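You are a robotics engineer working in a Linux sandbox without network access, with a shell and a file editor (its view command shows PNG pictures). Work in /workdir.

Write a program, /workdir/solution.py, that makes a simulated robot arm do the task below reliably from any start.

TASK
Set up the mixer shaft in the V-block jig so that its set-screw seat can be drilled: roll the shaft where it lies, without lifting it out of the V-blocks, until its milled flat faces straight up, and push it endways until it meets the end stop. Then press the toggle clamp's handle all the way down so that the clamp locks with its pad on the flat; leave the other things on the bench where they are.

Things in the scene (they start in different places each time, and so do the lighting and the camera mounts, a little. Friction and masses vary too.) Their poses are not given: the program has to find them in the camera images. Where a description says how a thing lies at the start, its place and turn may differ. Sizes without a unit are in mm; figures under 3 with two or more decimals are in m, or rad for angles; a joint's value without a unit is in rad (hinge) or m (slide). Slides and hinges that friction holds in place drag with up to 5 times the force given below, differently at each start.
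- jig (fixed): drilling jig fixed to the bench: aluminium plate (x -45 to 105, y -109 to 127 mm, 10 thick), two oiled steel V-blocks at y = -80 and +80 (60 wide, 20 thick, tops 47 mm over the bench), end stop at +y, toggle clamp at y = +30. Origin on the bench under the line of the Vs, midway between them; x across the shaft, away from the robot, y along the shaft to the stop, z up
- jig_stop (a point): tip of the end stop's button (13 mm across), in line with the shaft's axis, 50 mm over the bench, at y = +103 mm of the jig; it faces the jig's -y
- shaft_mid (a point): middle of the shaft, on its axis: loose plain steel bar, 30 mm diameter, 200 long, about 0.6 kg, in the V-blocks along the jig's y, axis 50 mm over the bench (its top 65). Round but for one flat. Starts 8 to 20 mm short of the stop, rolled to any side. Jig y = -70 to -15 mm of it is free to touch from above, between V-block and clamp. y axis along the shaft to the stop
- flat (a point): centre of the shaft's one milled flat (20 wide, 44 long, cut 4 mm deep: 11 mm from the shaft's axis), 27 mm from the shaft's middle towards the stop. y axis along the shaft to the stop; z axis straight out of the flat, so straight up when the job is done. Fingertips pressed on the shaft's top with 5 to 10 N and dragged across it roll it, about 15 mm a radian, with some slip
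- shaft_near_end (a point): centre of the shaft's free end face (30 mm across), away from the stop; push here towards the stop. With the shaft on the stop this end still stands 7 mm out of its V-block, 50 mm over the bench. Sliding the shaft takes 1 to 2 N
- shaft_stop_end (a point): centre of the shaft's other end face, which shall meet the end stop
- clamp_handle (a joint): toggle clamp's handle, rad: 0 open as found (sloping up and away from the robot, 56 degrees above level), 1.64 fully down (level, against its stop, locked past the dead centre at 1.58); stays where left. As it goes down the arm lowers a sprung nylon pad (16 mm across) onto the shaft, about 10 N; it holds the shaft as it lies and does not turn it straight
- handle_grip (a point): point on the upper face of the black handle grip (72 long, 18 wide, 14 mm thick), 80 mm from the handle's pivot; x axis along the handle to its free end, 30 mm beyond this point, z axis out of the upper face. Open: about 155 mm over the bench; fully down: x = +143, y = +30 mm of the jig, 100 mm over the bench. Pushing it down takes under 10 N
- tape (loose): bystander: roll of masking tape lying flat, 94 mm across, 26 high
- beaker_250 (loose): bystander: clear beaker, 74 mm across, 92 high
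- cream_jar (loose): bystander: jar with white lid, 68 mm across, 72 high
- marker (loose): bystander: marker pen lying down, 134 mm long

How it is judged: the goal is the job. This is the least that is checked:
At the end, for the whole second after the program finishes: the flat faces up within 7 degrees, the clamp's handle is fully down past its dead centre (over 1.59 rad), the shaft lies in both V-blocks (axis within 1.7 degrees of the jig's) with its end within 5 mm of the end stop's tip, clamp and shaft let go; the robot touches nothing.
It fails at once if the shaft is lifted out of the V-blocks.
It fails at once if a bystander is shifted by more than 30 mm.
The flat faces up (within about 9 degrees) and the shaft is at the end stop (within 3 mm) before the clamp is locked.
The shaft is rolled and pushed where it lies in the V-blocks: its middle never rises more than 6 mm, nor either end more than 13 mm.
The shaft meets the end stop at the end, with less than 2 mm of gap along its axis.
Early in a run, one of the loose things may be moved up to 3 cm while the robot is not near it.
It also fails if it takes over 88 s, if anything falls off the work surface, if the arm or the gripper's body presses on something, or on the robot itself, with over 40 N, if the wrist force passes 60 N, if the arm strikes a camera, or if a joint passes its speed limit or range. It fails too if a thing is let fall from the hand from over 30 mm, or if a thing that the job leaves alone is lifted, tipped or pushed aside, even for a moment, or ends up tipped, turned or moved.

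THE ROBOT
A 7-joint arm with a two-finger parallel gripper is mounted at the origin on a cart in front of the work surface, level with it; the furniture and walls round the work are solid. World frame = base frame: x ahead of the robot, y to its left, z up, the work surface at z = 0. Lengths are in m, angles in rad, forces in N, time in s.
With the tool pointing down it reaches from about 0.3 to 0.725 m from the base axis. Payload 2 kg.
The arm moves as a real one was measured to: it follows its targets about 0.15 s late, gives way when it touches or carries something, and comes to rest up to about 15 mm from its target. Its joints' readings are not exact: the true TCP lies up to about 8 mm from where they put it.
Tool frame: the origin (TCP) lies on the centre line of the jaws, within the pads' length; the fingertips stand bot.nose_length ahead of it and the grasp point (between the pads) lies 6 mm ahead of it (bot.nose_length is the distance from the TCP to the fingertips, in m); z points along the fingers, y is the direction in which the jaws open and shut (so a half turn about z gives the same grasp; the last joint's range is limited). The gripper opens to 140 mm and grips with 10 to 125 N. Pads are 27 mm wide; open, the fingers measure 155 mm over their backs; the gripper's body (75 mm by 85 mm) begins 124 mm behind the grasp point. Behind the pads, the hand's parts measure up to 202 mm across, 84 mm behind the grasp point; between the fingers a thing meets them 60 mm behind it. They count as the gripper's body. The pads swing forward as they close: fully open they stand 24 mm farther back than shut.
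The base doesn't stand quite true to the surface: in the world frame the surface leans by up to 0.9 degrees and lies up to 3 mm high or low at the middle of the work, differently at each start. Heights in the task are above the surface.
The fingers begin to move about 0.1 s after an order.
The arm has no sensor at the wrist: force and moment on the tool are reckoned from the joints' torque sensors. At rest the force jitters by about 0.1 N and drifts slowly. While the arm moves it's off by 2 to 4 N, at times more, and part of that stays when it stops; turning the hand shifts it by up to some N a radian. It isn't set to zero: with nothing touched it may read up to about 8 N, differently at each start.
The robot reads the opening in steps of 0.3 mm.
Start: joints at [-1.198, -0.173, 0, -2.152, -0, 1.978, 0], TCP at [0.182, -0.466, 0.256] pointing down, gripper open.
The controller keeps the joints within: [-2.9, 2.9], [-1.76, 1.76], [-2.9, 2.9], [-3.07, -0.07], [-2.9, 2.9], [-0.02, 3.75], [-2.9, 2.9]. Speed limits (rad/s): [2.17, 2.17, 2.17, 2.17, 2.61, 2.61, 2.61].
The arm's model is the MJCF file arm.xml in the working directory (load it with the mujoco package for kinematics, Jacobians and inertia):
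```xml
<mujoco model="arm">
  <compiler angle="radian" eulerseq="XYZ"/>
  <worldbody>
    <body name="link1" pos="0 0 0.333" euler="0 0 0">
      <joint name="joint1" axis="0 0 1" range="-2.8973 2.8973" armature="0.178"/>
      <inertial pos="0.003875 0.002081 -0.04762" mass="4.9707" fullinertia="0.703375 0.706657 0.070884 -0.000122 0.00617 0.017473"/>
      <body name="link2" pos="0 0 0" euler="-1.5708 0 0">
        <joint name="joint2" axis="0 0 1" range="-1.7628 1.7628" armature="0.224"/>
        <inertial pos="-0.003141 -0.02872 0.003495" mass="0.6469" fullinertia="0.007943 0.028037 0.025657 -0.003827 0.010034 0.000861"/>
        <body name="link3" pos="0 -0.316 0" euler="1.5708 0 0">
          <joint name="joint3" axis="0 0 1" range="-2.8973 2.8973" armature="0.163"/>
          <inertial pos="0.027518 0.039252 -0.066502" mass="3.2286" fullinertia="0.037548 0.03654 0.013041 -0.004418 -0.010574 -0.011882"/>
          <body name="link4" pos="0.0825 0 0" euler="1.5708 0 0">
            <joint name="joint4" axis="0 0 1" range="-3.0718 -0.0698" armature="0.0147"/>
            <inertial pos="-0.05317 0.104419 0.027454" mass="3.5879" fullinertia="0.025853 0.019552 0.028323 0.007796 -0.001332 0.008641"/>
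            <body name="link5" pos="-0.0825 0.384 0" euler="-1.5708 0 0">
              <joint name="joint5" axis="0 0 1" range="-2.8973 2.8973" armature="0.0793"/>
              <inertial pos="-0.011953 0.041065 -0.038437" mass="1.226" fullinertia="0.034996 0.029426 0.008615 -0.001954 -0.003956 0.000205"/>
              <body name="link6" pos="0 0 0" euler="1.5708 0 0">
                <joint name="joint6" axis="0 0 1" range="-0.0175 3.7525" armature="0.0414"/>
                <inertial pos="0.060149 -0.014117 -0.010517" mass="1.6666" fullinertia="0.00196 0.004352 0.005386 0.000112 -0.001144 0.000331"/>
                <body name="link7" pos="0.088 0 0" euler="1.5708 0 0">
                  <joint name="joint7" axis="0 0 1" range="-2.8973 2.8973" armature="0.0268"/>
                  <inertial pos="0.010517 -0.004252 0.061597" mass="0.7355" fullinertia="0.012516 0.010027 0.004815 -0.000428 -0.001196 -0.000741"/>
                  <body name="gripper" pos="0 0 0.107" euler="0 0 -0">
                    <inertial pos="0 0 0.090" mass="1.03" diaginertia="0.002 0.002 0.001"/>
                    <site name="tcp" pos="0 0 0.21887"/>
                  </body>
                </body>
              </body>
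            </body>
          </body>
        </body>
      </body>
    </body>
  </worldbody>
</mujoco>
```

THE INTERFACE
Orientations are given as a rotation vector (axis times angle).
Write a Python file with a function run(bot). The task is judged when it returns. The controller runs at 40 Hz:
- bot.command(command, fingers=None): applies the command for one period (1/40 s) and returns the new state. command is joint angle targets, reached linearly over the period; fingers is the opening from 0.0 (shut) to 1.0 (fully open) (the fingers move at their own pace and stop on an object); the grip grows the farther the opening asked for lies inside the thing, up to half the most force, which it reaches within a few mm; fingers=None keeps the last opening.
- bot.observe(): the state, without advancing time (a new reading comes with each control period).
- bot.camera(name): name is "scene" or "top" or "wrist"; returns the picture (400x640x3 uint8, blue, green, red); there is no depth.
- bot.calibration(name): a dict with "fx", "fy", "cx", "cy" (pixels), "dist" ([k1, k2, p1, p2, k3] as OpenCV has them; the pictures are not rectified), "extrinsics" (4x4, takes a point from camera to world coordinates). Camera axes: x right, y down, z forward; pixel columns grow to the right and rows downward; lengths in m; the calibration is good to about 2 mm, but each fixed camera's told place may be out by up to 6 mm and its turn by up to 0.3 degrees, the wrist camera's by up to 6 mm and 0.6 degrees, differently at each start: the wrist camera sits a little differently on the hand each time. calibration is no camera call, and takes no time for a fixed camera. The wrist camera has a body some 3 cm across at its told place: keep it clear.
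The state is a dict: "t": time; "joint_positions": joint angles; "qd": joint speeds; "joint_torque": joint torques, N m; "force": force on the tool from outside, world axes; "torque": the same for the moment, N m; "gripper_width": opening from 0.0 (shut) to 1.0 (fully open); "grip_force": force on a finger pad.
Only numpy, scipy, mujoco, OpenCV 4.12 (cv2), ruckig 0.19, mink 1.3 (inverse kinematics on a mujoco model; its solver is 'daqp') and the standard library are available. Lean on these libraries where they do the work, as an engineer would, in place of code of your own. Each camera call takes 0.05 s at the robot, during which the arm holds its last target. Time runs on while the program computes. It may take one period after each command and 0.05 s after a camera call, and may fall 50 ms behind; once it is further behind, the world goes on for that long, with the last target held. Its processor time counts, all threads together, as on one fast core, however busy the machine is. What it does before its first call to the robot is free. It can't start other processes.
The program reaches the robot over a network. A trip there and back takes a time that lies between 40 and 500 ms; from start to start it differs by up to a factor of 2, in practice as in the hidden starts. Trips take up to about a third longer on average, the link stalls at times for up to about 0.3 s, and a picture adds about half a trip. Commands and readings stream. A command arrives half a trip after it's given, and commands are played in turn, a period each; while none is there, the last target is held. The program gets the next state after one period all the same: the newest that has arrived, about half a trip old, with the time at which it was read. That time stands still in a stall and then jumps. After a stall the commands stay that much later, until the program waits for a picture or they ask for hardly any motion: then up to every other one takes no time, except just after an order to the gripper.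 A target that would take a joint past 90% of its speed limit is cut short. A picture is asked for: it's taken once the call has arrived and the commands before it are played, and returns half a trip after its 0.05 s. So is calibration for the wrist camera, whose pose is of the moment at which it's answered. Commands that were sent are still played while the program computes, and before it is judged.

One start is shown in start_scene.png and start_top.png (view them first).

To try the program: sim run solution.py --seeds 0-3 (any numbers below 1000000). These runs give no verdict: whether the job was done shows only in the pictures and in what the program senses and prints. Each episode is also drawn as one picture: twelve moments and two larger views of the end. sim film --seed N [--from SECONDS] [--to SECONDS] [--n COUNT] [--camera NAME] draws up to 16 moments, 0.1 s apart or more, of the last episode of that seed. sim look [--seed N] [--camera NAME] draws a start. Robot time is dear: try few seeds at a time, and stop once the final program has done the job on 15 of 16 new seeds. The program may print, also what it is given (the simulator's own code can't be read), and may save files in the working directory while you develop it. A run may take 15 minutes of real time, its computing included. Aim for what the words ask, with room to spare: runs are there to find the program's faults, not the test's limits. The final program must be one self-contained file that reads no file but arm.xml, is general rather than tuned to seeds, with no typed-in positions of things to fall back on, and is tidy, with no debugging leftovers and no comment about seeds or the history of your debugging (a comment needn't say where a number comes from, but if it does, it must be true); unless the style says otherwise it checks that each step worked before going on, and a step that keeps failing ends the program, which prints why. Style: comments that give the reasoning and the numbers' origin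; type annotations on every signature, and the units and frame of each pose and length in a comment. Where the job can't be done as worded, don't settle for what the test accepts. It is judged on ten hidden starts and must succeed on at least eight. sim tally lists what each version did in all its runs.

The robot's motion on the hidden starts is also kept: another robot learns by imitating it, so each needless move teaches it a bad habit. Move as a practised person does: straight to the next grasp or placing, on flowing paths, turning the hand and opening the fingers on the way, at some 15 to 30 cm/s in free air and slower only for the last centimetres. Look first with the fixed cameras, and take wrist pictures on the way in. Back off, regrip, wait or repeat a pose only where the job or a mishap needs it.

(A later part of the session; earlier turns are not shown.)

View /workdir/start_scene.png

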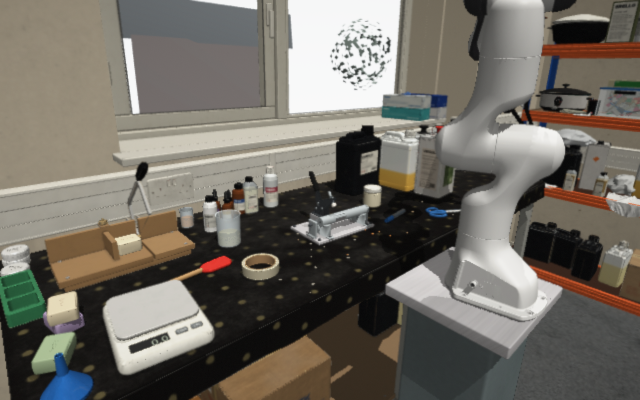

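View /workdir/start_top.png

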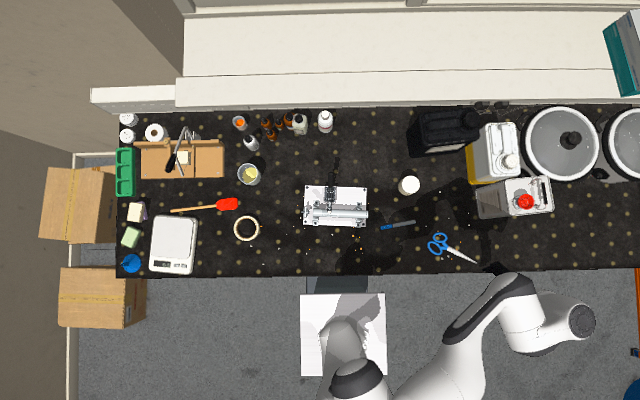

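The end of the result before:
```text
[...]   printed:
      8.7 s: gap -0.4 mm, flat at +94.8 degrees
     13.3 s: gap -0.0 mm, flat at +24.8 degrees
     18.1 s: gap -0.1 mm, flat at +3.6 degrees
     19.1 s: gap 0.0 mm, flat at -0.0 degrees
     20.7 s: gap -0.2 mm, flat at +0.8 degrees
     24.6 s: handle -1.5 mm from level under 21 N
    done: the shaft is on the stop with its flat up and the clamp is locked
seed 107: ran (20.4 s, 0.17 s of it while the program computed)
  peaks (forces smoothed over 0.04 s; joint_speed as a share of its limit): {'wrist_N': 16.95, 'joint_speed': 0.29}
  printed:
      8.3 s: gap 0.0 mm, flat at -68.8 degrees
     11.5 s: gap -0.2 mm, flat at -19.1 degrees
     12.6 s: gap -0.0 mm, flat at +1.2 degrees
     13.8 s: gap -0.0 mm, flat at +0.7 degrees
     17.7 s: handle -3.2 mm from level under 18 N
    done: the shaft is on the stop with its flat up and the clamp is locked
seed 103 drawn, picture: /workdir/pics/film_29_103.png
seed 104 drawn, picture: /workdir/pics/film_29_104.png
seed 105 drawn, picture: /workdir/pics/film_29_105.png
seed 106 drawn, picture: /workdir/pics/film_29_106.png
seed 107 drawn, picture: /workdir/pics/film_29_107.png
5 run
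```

```bash
cd /workdir; sim run solution.py --seeds 108-113 | grep -v drawn
```

```text
seed 108: ran (22.29 s, 0.17 s of it while the program computed)
  peaks (forces smoothed over 0.04 s; joint_speed as a share of its limit): {'wrist_N': 19.99, 'joint_speed': 0.3}
  printed:
      8.8 s: gap -0.4 mm, flat at -87.6 degrees
     12.6 s: gap -0.0 mm, flat at -16.0 degrees
     14.0 s: gap -0.1 mm, flat at +1.2 degrees
     15.5 s: gap -0.5 mm, flat at +2.1 degrees
     19.4 s: handle -0.6 mm from level under 22 N
    done: the shaft is on the stop with its flat up and the clamp is locked
seed 109: ran (33.5 s, 0.21 s of it while the program computed)
  peaks (forces smoothed over 0.04 s; joint_speed as a share of its limit): {'wrist_N': 16.84, 'joint_speed': 0.3}
  printed:
      9.4 s: gap 0.1 mm, flat not in sight
     13.9 s: gap 0.4 mm, flat not in sight
     18.8 s: gap 0.1 mm, flat at +31.8 degrees
     23.8 s: gap 0.4 mm, flat at +2.9 degrees
     24.9 s: gap 0.3 mm, flat at -0.5 degrees
     26.6 s: gap 0.3 mm, flat at -0.8 degrees
     30.6 s: handle -2.5 mm from level under 18 N
    done: the shaft is on the stop with its flat up and the clamp is locked
seed 110: ran (33.48 s, 0.23 s of it while the program computed)
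  peaks (forces smoothed over 0.04 s; joint_speed as a share of its limit): {'wrist_N': 20.98, 'joint_speed': 0.3}
  printed:
      9.1 s: gap -0.2 mm, flat not in sight
     13.6 s: gap -0.0 mm, flat not in sight
     18.4 s: gap -0.0 mm, flat at +76.7 degrees
     23.2 s: gap 0.0 mm, flat at +22.2 degrees
     24.7 s: gap -0.0 mm, flat at +1.3 degrees
     26.4 s: gap -0.3 mm, flat at +0.2 degrees
     30.5 s: handle -0.6 mm from level under 23 N
    done: the shaft is on the stop with its flat up and the clamp is locked
seed 111: ran (20.63 s, 0.27 s of it while the program computed)
  peaks (forces smoothed over 0.04 s; joint_speed as a share of its limit): {'wrist_N': 17.99, 'joint_speed': 0.3}
  printed:
      8.2 s: gap 0.0 mm, flat at -79.7 degrees
     11.4 s: gap 0.0 mm, flat at -19.3 degrees
     12.6 s: gap 0.0 mm, flat at +0.2 degrees
     14.0 s: gap 0.1 mm, flat at +0.8 degrees
     17.9 s: handle -3.7 mm from level under 18 N
    done: the shaft is on the stop with its flat up and the clamp is locked
seed 112: ran (26.74 s, 0.41 s of it while the program computed)
  peaks (forces smoothed over 0.04 s; joint_speed as a share of its limit): {'wrist_N': 19.63, 'joint_speed': 0.37}
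  printed:
      8.8 s: gap -0.2 mm, flat not in sight
     12.9 s: gap 0.1 mm, flat at +44.4 degrees
     17.4 s: gap -0.2 mm, flat at +4.9 degrees
     18.4 s: gap -0.1 mm, flat at -0.3 degrees
     19.9 s: gap -0.1 mm, flat at +0.0 degrees
     24.0 s: handle -1.4 mm from level under 21 N
    done: the shaft is on the stop with its flat up and the clamp is locked
seed 113: ran (27.15 s, 0.38 s of it while the program computed)
  peaks (forces smoothed over 0.04 s; joint_speed as a share of its limit): {'wrist_N': 17.16, 'joint_speed': 0.29}
  printed:
      8.9 s: gap -0.1 mm, flat at +92.8 degrees
     13.3 s: gap -0.2 mm, flat at +23.5 degrees
     17.8 s: gap -0.0 mm, flat at +2.9 degrees
     18.8 s: gap -0.1 mm, flat at -0.1 degrees
     20.3 s: gap -0.3 mm, flat at -0.5 degrees
     24.3 s: handle -2.0 mm from level under 18 N
    done: the shaft is on the stop with its flat up and the clamp is locked
6 run
```

```bash
cd /workdir; sim run solution.py --seeds 114-119 | grep -v drawn; python - <<'E'
import cv2,glob,re,numpy as np
W=[];T=[]
for s in range(104,120):
    f=sorted(glob.glob(f'pics/film_*_{s}.png'))[-1]; a=cv2.imread(f)
    w=cv2.resize(a[675:,:600],(480,360)); cv2.putText(w,str(s),(5,20),0,.7,(0,255,255),2); W.append(w)
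    T.append(cv2.resize(a[450+85:450+165,900+80:900+210],(480,295),interpolation=cv2.INTER_CUBIC))
cv2.imwrite('z.png',cv2.vconcat([cv2.hconcat(W[i:i+4]) for i in range(0,16,4)]))
cv2.imwrite('z2.png',cv2.vconcat([cv2.hconcat(T[i:i+4]) for i in range(0,16,4)]))
E
sim tally solution.py
```

View /workdir/z.png

View /workdir/z2.png

```text
seed 114: ran (30.52 s, 0.24 s of it while the program computed)
  peaks (forces smoothed over 0.04 s; joint_speed as a share of its limit): {'wrist_N': 18.84, 'joint_speed': 0.33}
  printed:
      8.4 s: gap -0.2 mm, flat not in sight
     12.6 s: gap -0.4 mm, flat not in sight
     17.1 s: gap -0.4 mm, flat at +31.6 degrees
     21.5 s: gap -0.5 mm, flat at +3.2 degrees
     22.3 s: gap -0.5 mm, flat at +0.7 degrees
     23.8 s: gap -0.2 mm, flat at +0.2 degrees
     27.8 s: handle -3.1 mm from level under 20 N
    done: the shaft is on the stop with its flat up and the clamp is locked
seed 115: ran (32.56 s, 0.24 s of it while the program computed)
  peaks (forces smoothed over 0.04 s; joint_speed as a share of its limit): {'wrist_N': 17.48, 'joint_speed': 0.34}
  printed:
      9.1 s: gap -0.2 mm, flat not in sight
     13.5 s: gap -0.2 mm, flat not in sight
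     18.2 s: gap -0.2 mm, flat at +14.1 degrees
     23.1 s: gap -0.3 mm, flat at +2.9 degrees
     24.1 s: gap -0.1 mm, flat at +0.4 degrees
     25.7 s: gap 0.0 mm, flat at -0.1 degrees
     29.7 s: handle -3.8 mm from level under 19 N
    done: the shaft is on the stop with its flat up and the clamp is locked
seed 116: ran (32.09 s, 0.23 s of it while the program computed)
  peaks (forces smoothed over 0.04 s; joint_speed as a share of its limit): {'wrist_N': 18.69, 'joint_speed': 0.3}
  printed:
      9.2 s: gap -0.2 mm, flat not in sight
     13.7 s: gap -0.5 mm, flat not in sight
     18.3 s: gap -0.4 mm, flat at +36.5 degrees
     22.7 s: gap -0.2 mm, flat at +2.7 degrees
     23.7 s: gap -0.2 mm, flat at +0.3 degrees
     25.2 s: gap -0.0 mm, flat at -0.3 degrees
     29.2 s: handle -2.0 mm from level under 20 N
    done: the shaft is on the stop with its flat up and the clamp is locked
seed 117: ran (28.22 s, 0.22 s of it while the program computed)
  peaks (forces smoothed over 0.04 s; joint_speed as a share of its limit): {'wrist_N': 17.42, 'joint_speed': 0.29}
  printed:
      8.8 s: gap -0.0 mm, flat not in sight
     13.2 s: gap 0.0 mm, flat at +79.3 degrees
     17.8 s: gap 0.1 mm, flat at +20.8 degrees
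     19.8 s: gap 0.1 mm, flat at +1.9 degrees
     21.4 s: gap -0.0 mm, flat at +0.3 degrees
     25.4 s: handle -1.7 mm from level under 20 N
    done: the shaft is on the stop with its flat up and the clamp is locked
seed 118: ran (20.28 s, 0.23 s of it while the program computed)
  peaks (forces smoothed over 0.04 s; joint_speed as a share of its limit): {'wrist_N': 18.28, 'joint_speed': 0.31}
  printed:
      8.4 s: gap -0.2 mm, flat at -72.9 degrees
     11.3 s: gap -0.1 mm, flat at -15.8 degrees
     12.4 s: gap -0.0 mm, flat at +0.2 degrees
     13.7 s: gap -0.1 mm, flat at +2.0 degrees
     17.6 s: handle -1.4 mm from level under 19 N
    done: the shaft is on the stop with its flat up and the clamp is locked
seed 119: ran (22.39 s, 0.32 s of it while the program computed)
  peaks (forces smoothed over 0.04 s; joint_speed as a share of its limit): {'wrist_N': 19.9, 'joint_speed': 0.36}
  printed:
      8.8 s: gap -0.2 mm, flat at +63.2 degrees
     12.8 s: gap 0.1 mm, flat at +22.2 degrees
     14.0 s: gap -0.1 mm, flat at +0.5 degrees
     15.6 s: gap -0.2 mm, flat at +0.8 degrees
     19.6 s: handle -1.6 mm from level under 21 N
    done: the shaft is on the stop with its flat up and the clamp is locked
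6 run
version 1, probe0.py: 1 runs, on seeds 0; peak wrist force 0 N, highest fall 0 mm, largest shift of a thing to be left alone 0 mm
version 2, probe.py: 3 runs, on seeds 0-2; peak wrist force 1 N, highest fall 0 mm, largest shift of a thing to be left alone 0 mm
version 3, probe.py: 2 runs, on seeds 0-1; peak wrist force 17 N, highest fall 0 mm, largest shift of a thing to be left alone 0 mm
version 4, dev.py: 2 runs, on seeds 1-2; peak wrist force 23 N, highest fall 0 mm, largest shift of a thing to be left alone 0 mm
version 5, dev.py: 4 runs, on seeds 14,17,20,23; peak wrist force 18 N, highest fall 0 mm, largest shift of a thing to be left alone 0 mm
version 6, dev.py: 4 runs, on seeds 11,25,27,30; peak wrist force 20 N, highest fall 0 mm, largest shift of a thing to be left alone 0 mm
version 7, dev.py: 3 runs, on seeds 11,27,30; peak wrist force 20 N, highest fall 0 mm, largest shift of a thing to be left alone 0 mm
version 8, solution.py: 4 runs, on seeds 100-103; peak wrist force 20 N, highest fall 0 mm, largest shift of a thing to be left alone 0 mm
version 9, dev.py: 1 runs, on seeds 103; peak wrist force 19 N, highest fall 0 mm, largest shift of a thing to be left alone 0 mm
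version 10, solution.py as it stands: 17 runs, on seeds 103-119; peak wrist force 21 N, highest fall 0 mm, largest shift of a thing to be left alone 0 mm
```

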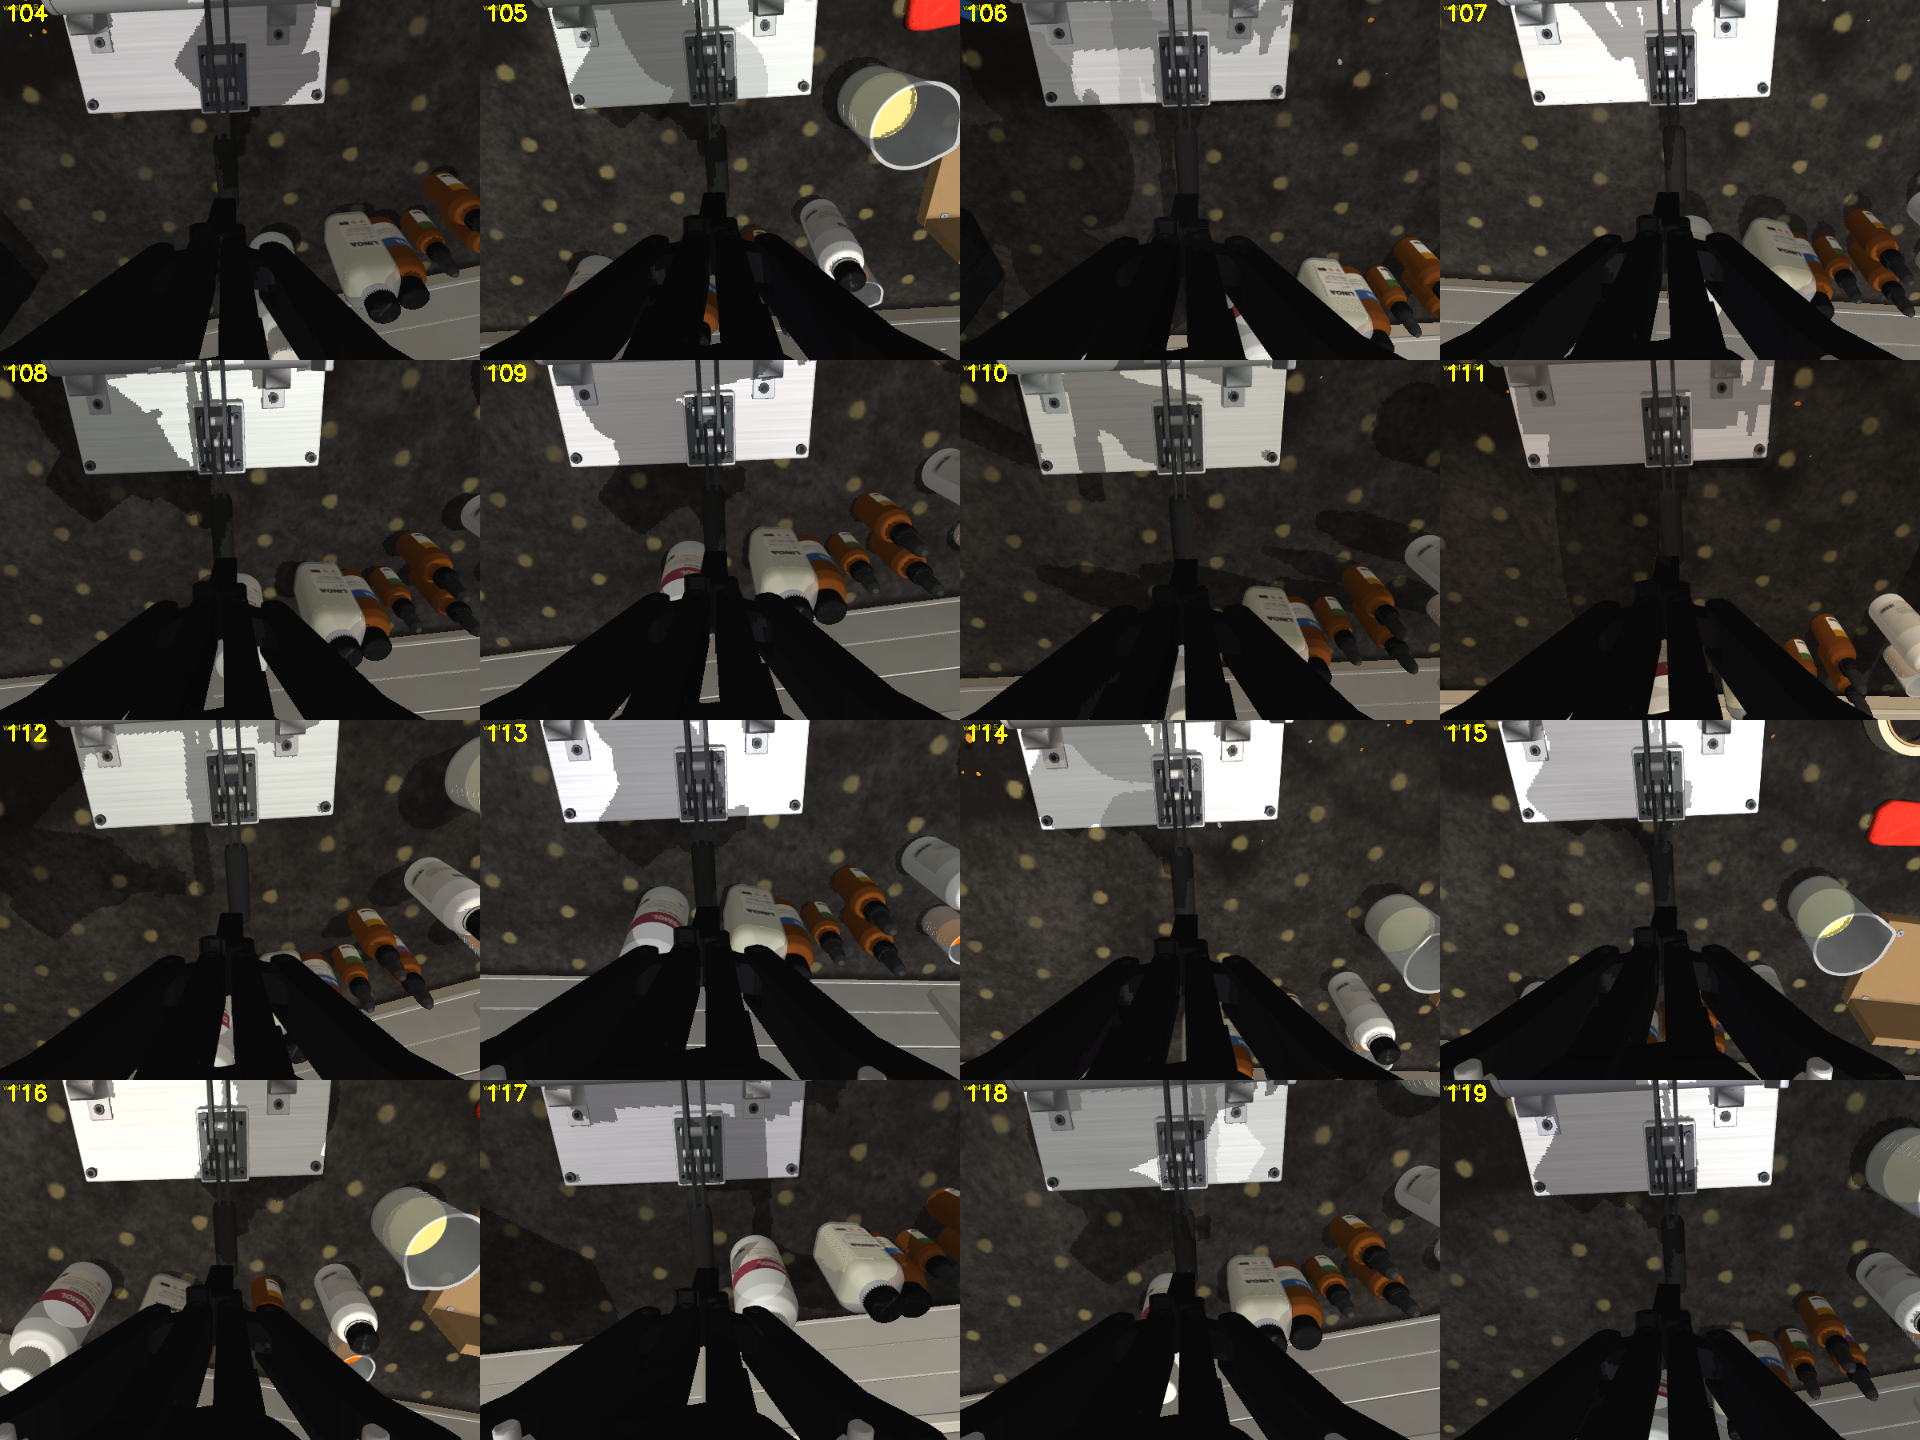

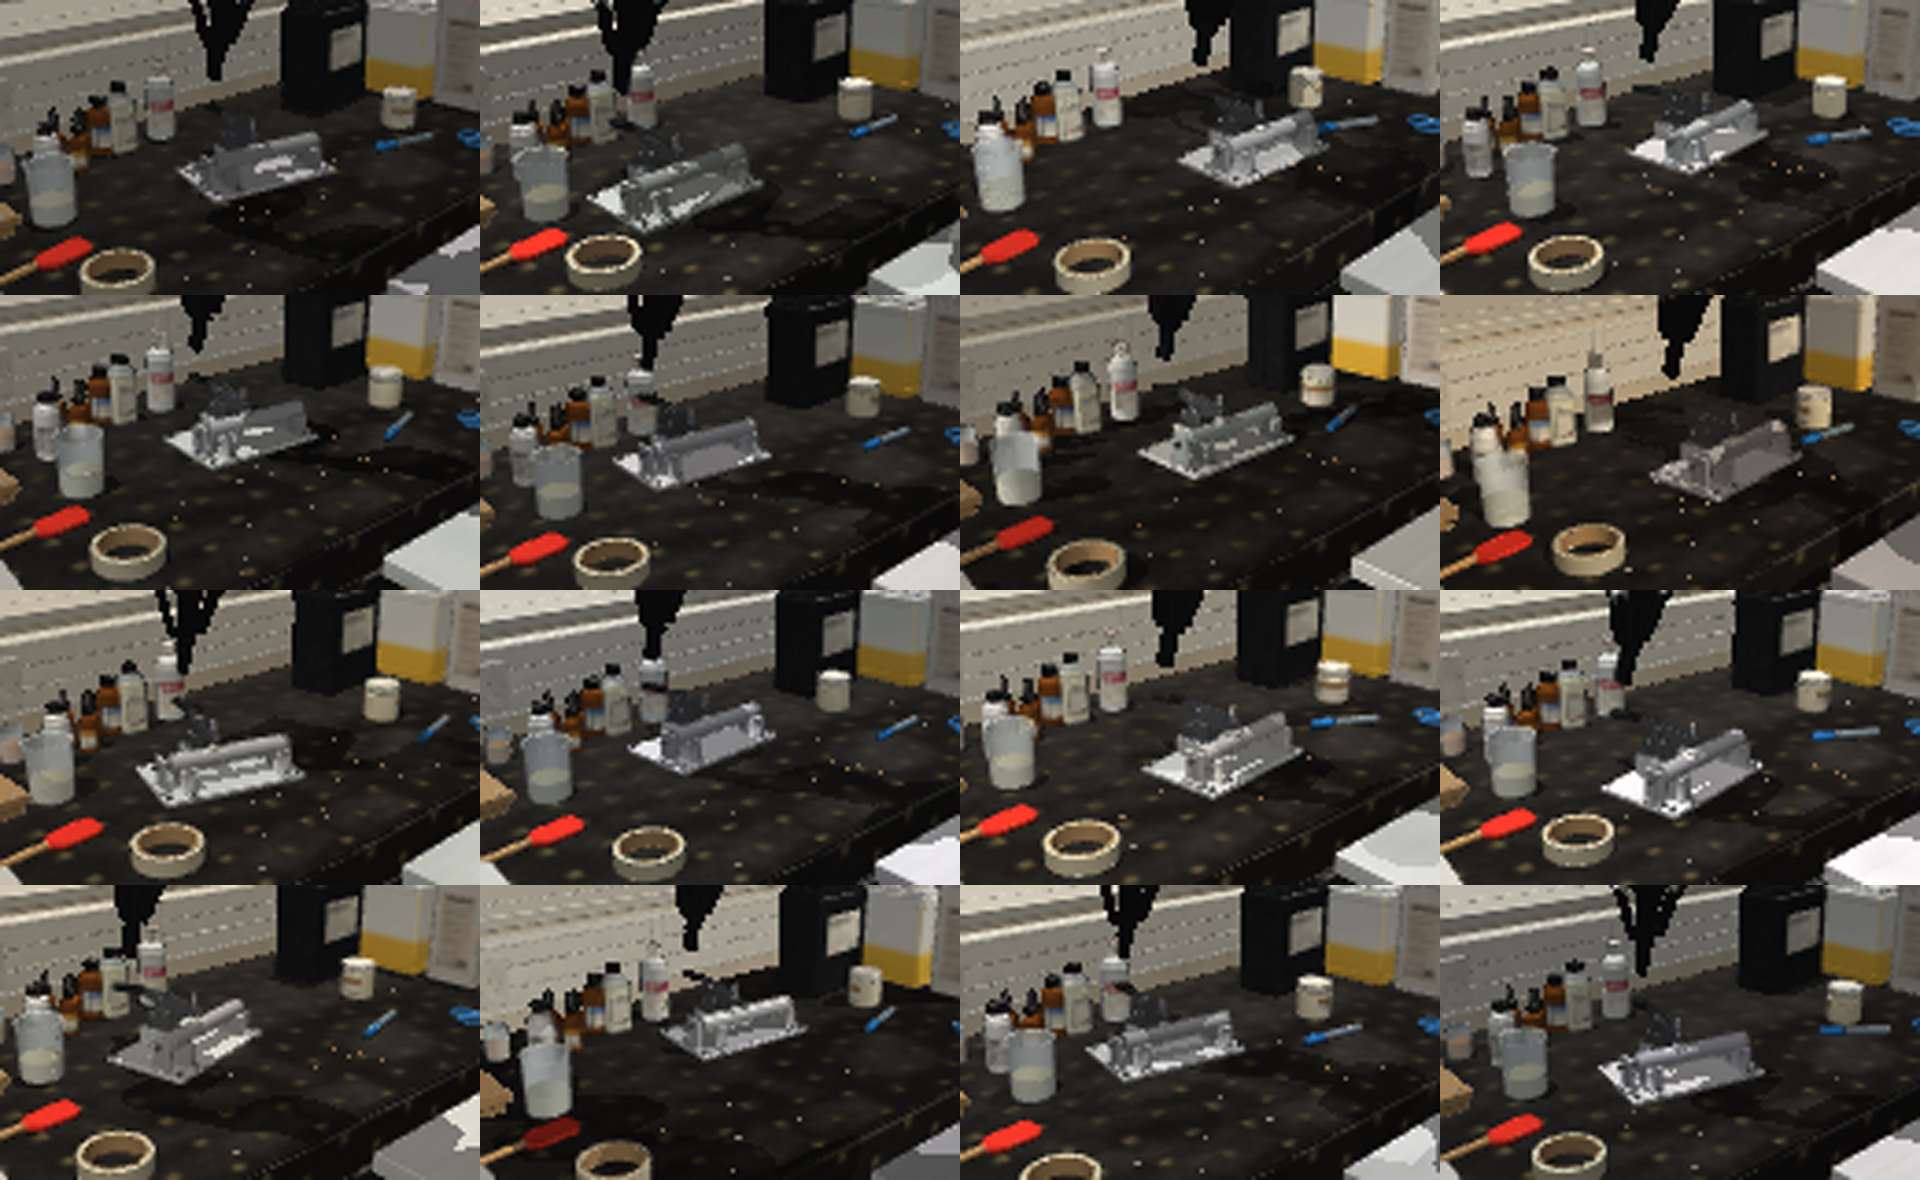

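```bash
cd /workdir; rm -f fl.txt; for p in 104:19.1 105:21.4 106:20.6 107:13.7 108:15.4 109:26.5 110:26.3 111:13.9 112:19.8 113:20.2 114:23.7 115:25.6 116:25.1 117:21.3 118:13.6 119:15.5; do s=${p%:*}; t=${p#*:}; sim film --seed $s --from $t --to $(python -c "print($t+.1)") --n 1 --camera wrist | awk '{print $2}' >> fl.txt; done; python - <<'E'
import cv2,numpy as np
W=[]
for i,f in enumerate(open('fl.txt')):
    a=cv2.imread(f.strip())
    if i==0: print(a.shape)
    h=a.shape[0]; w=int(h*4/3); c=a[int(h*.44):int(h*.70),int(w*.52):int(w*.95)].astype(float); lo,hi=np.percentile(c,[8,97])
    c=cv2.resize(np.clip((c-lo)/(hi-lo)*255,0,255).astype(np.uint8),(480,218),interpolation=cv2.INTER_CUBIC); cv2.putText(c,str(104+i),(5,20),0,.7,(0,255,255),2); W.append(c)
cv2.imwrite('z.png',cv2.vconcat([cv2.hconcat(W[i:i+4]) for i in range(0,16,4)]))
E
grep -nE "seed|DBG|pickle|open\(" solution.py; python - <<'E'
import ast
for n in ast.walk(ast.parse(open('/workdir/solution.py').read())):
    if isinstance(n,ast.FunctionDef) and (n.returns is None or any(a.annotation is None and a.arg!='self' for a in n.args.args)): print('unannotated',n.name)
E
```

View /workdir/z.png

```text
(450, 1200, 3)
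```

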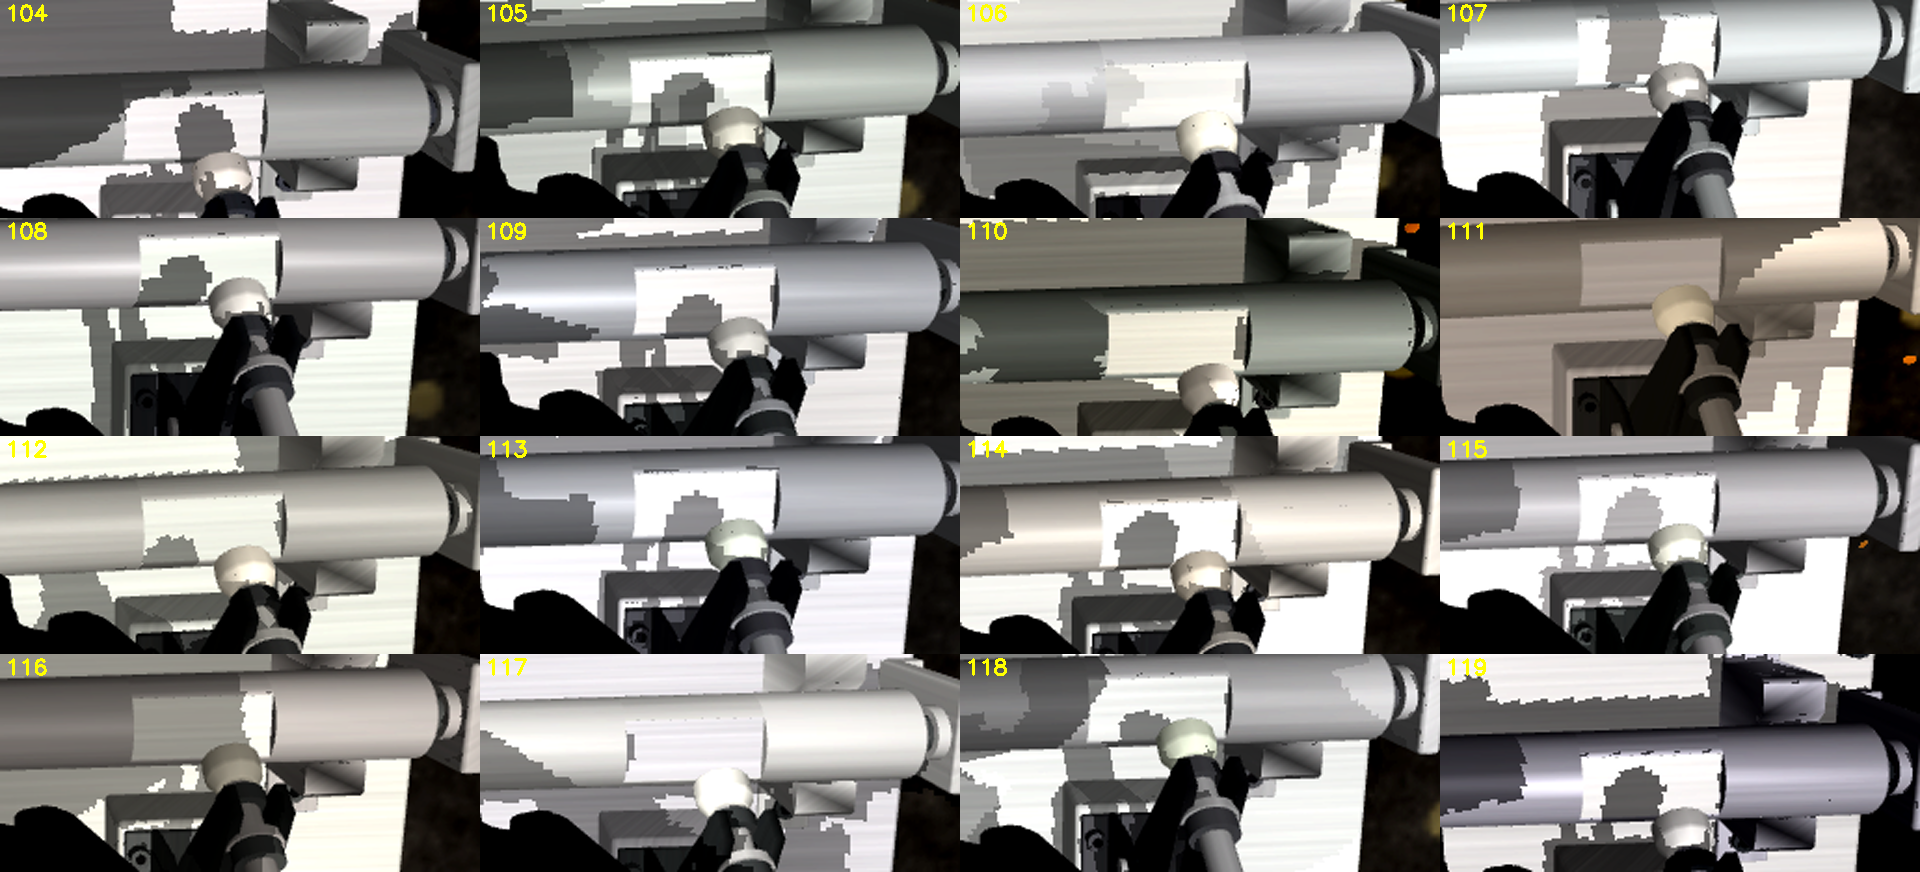

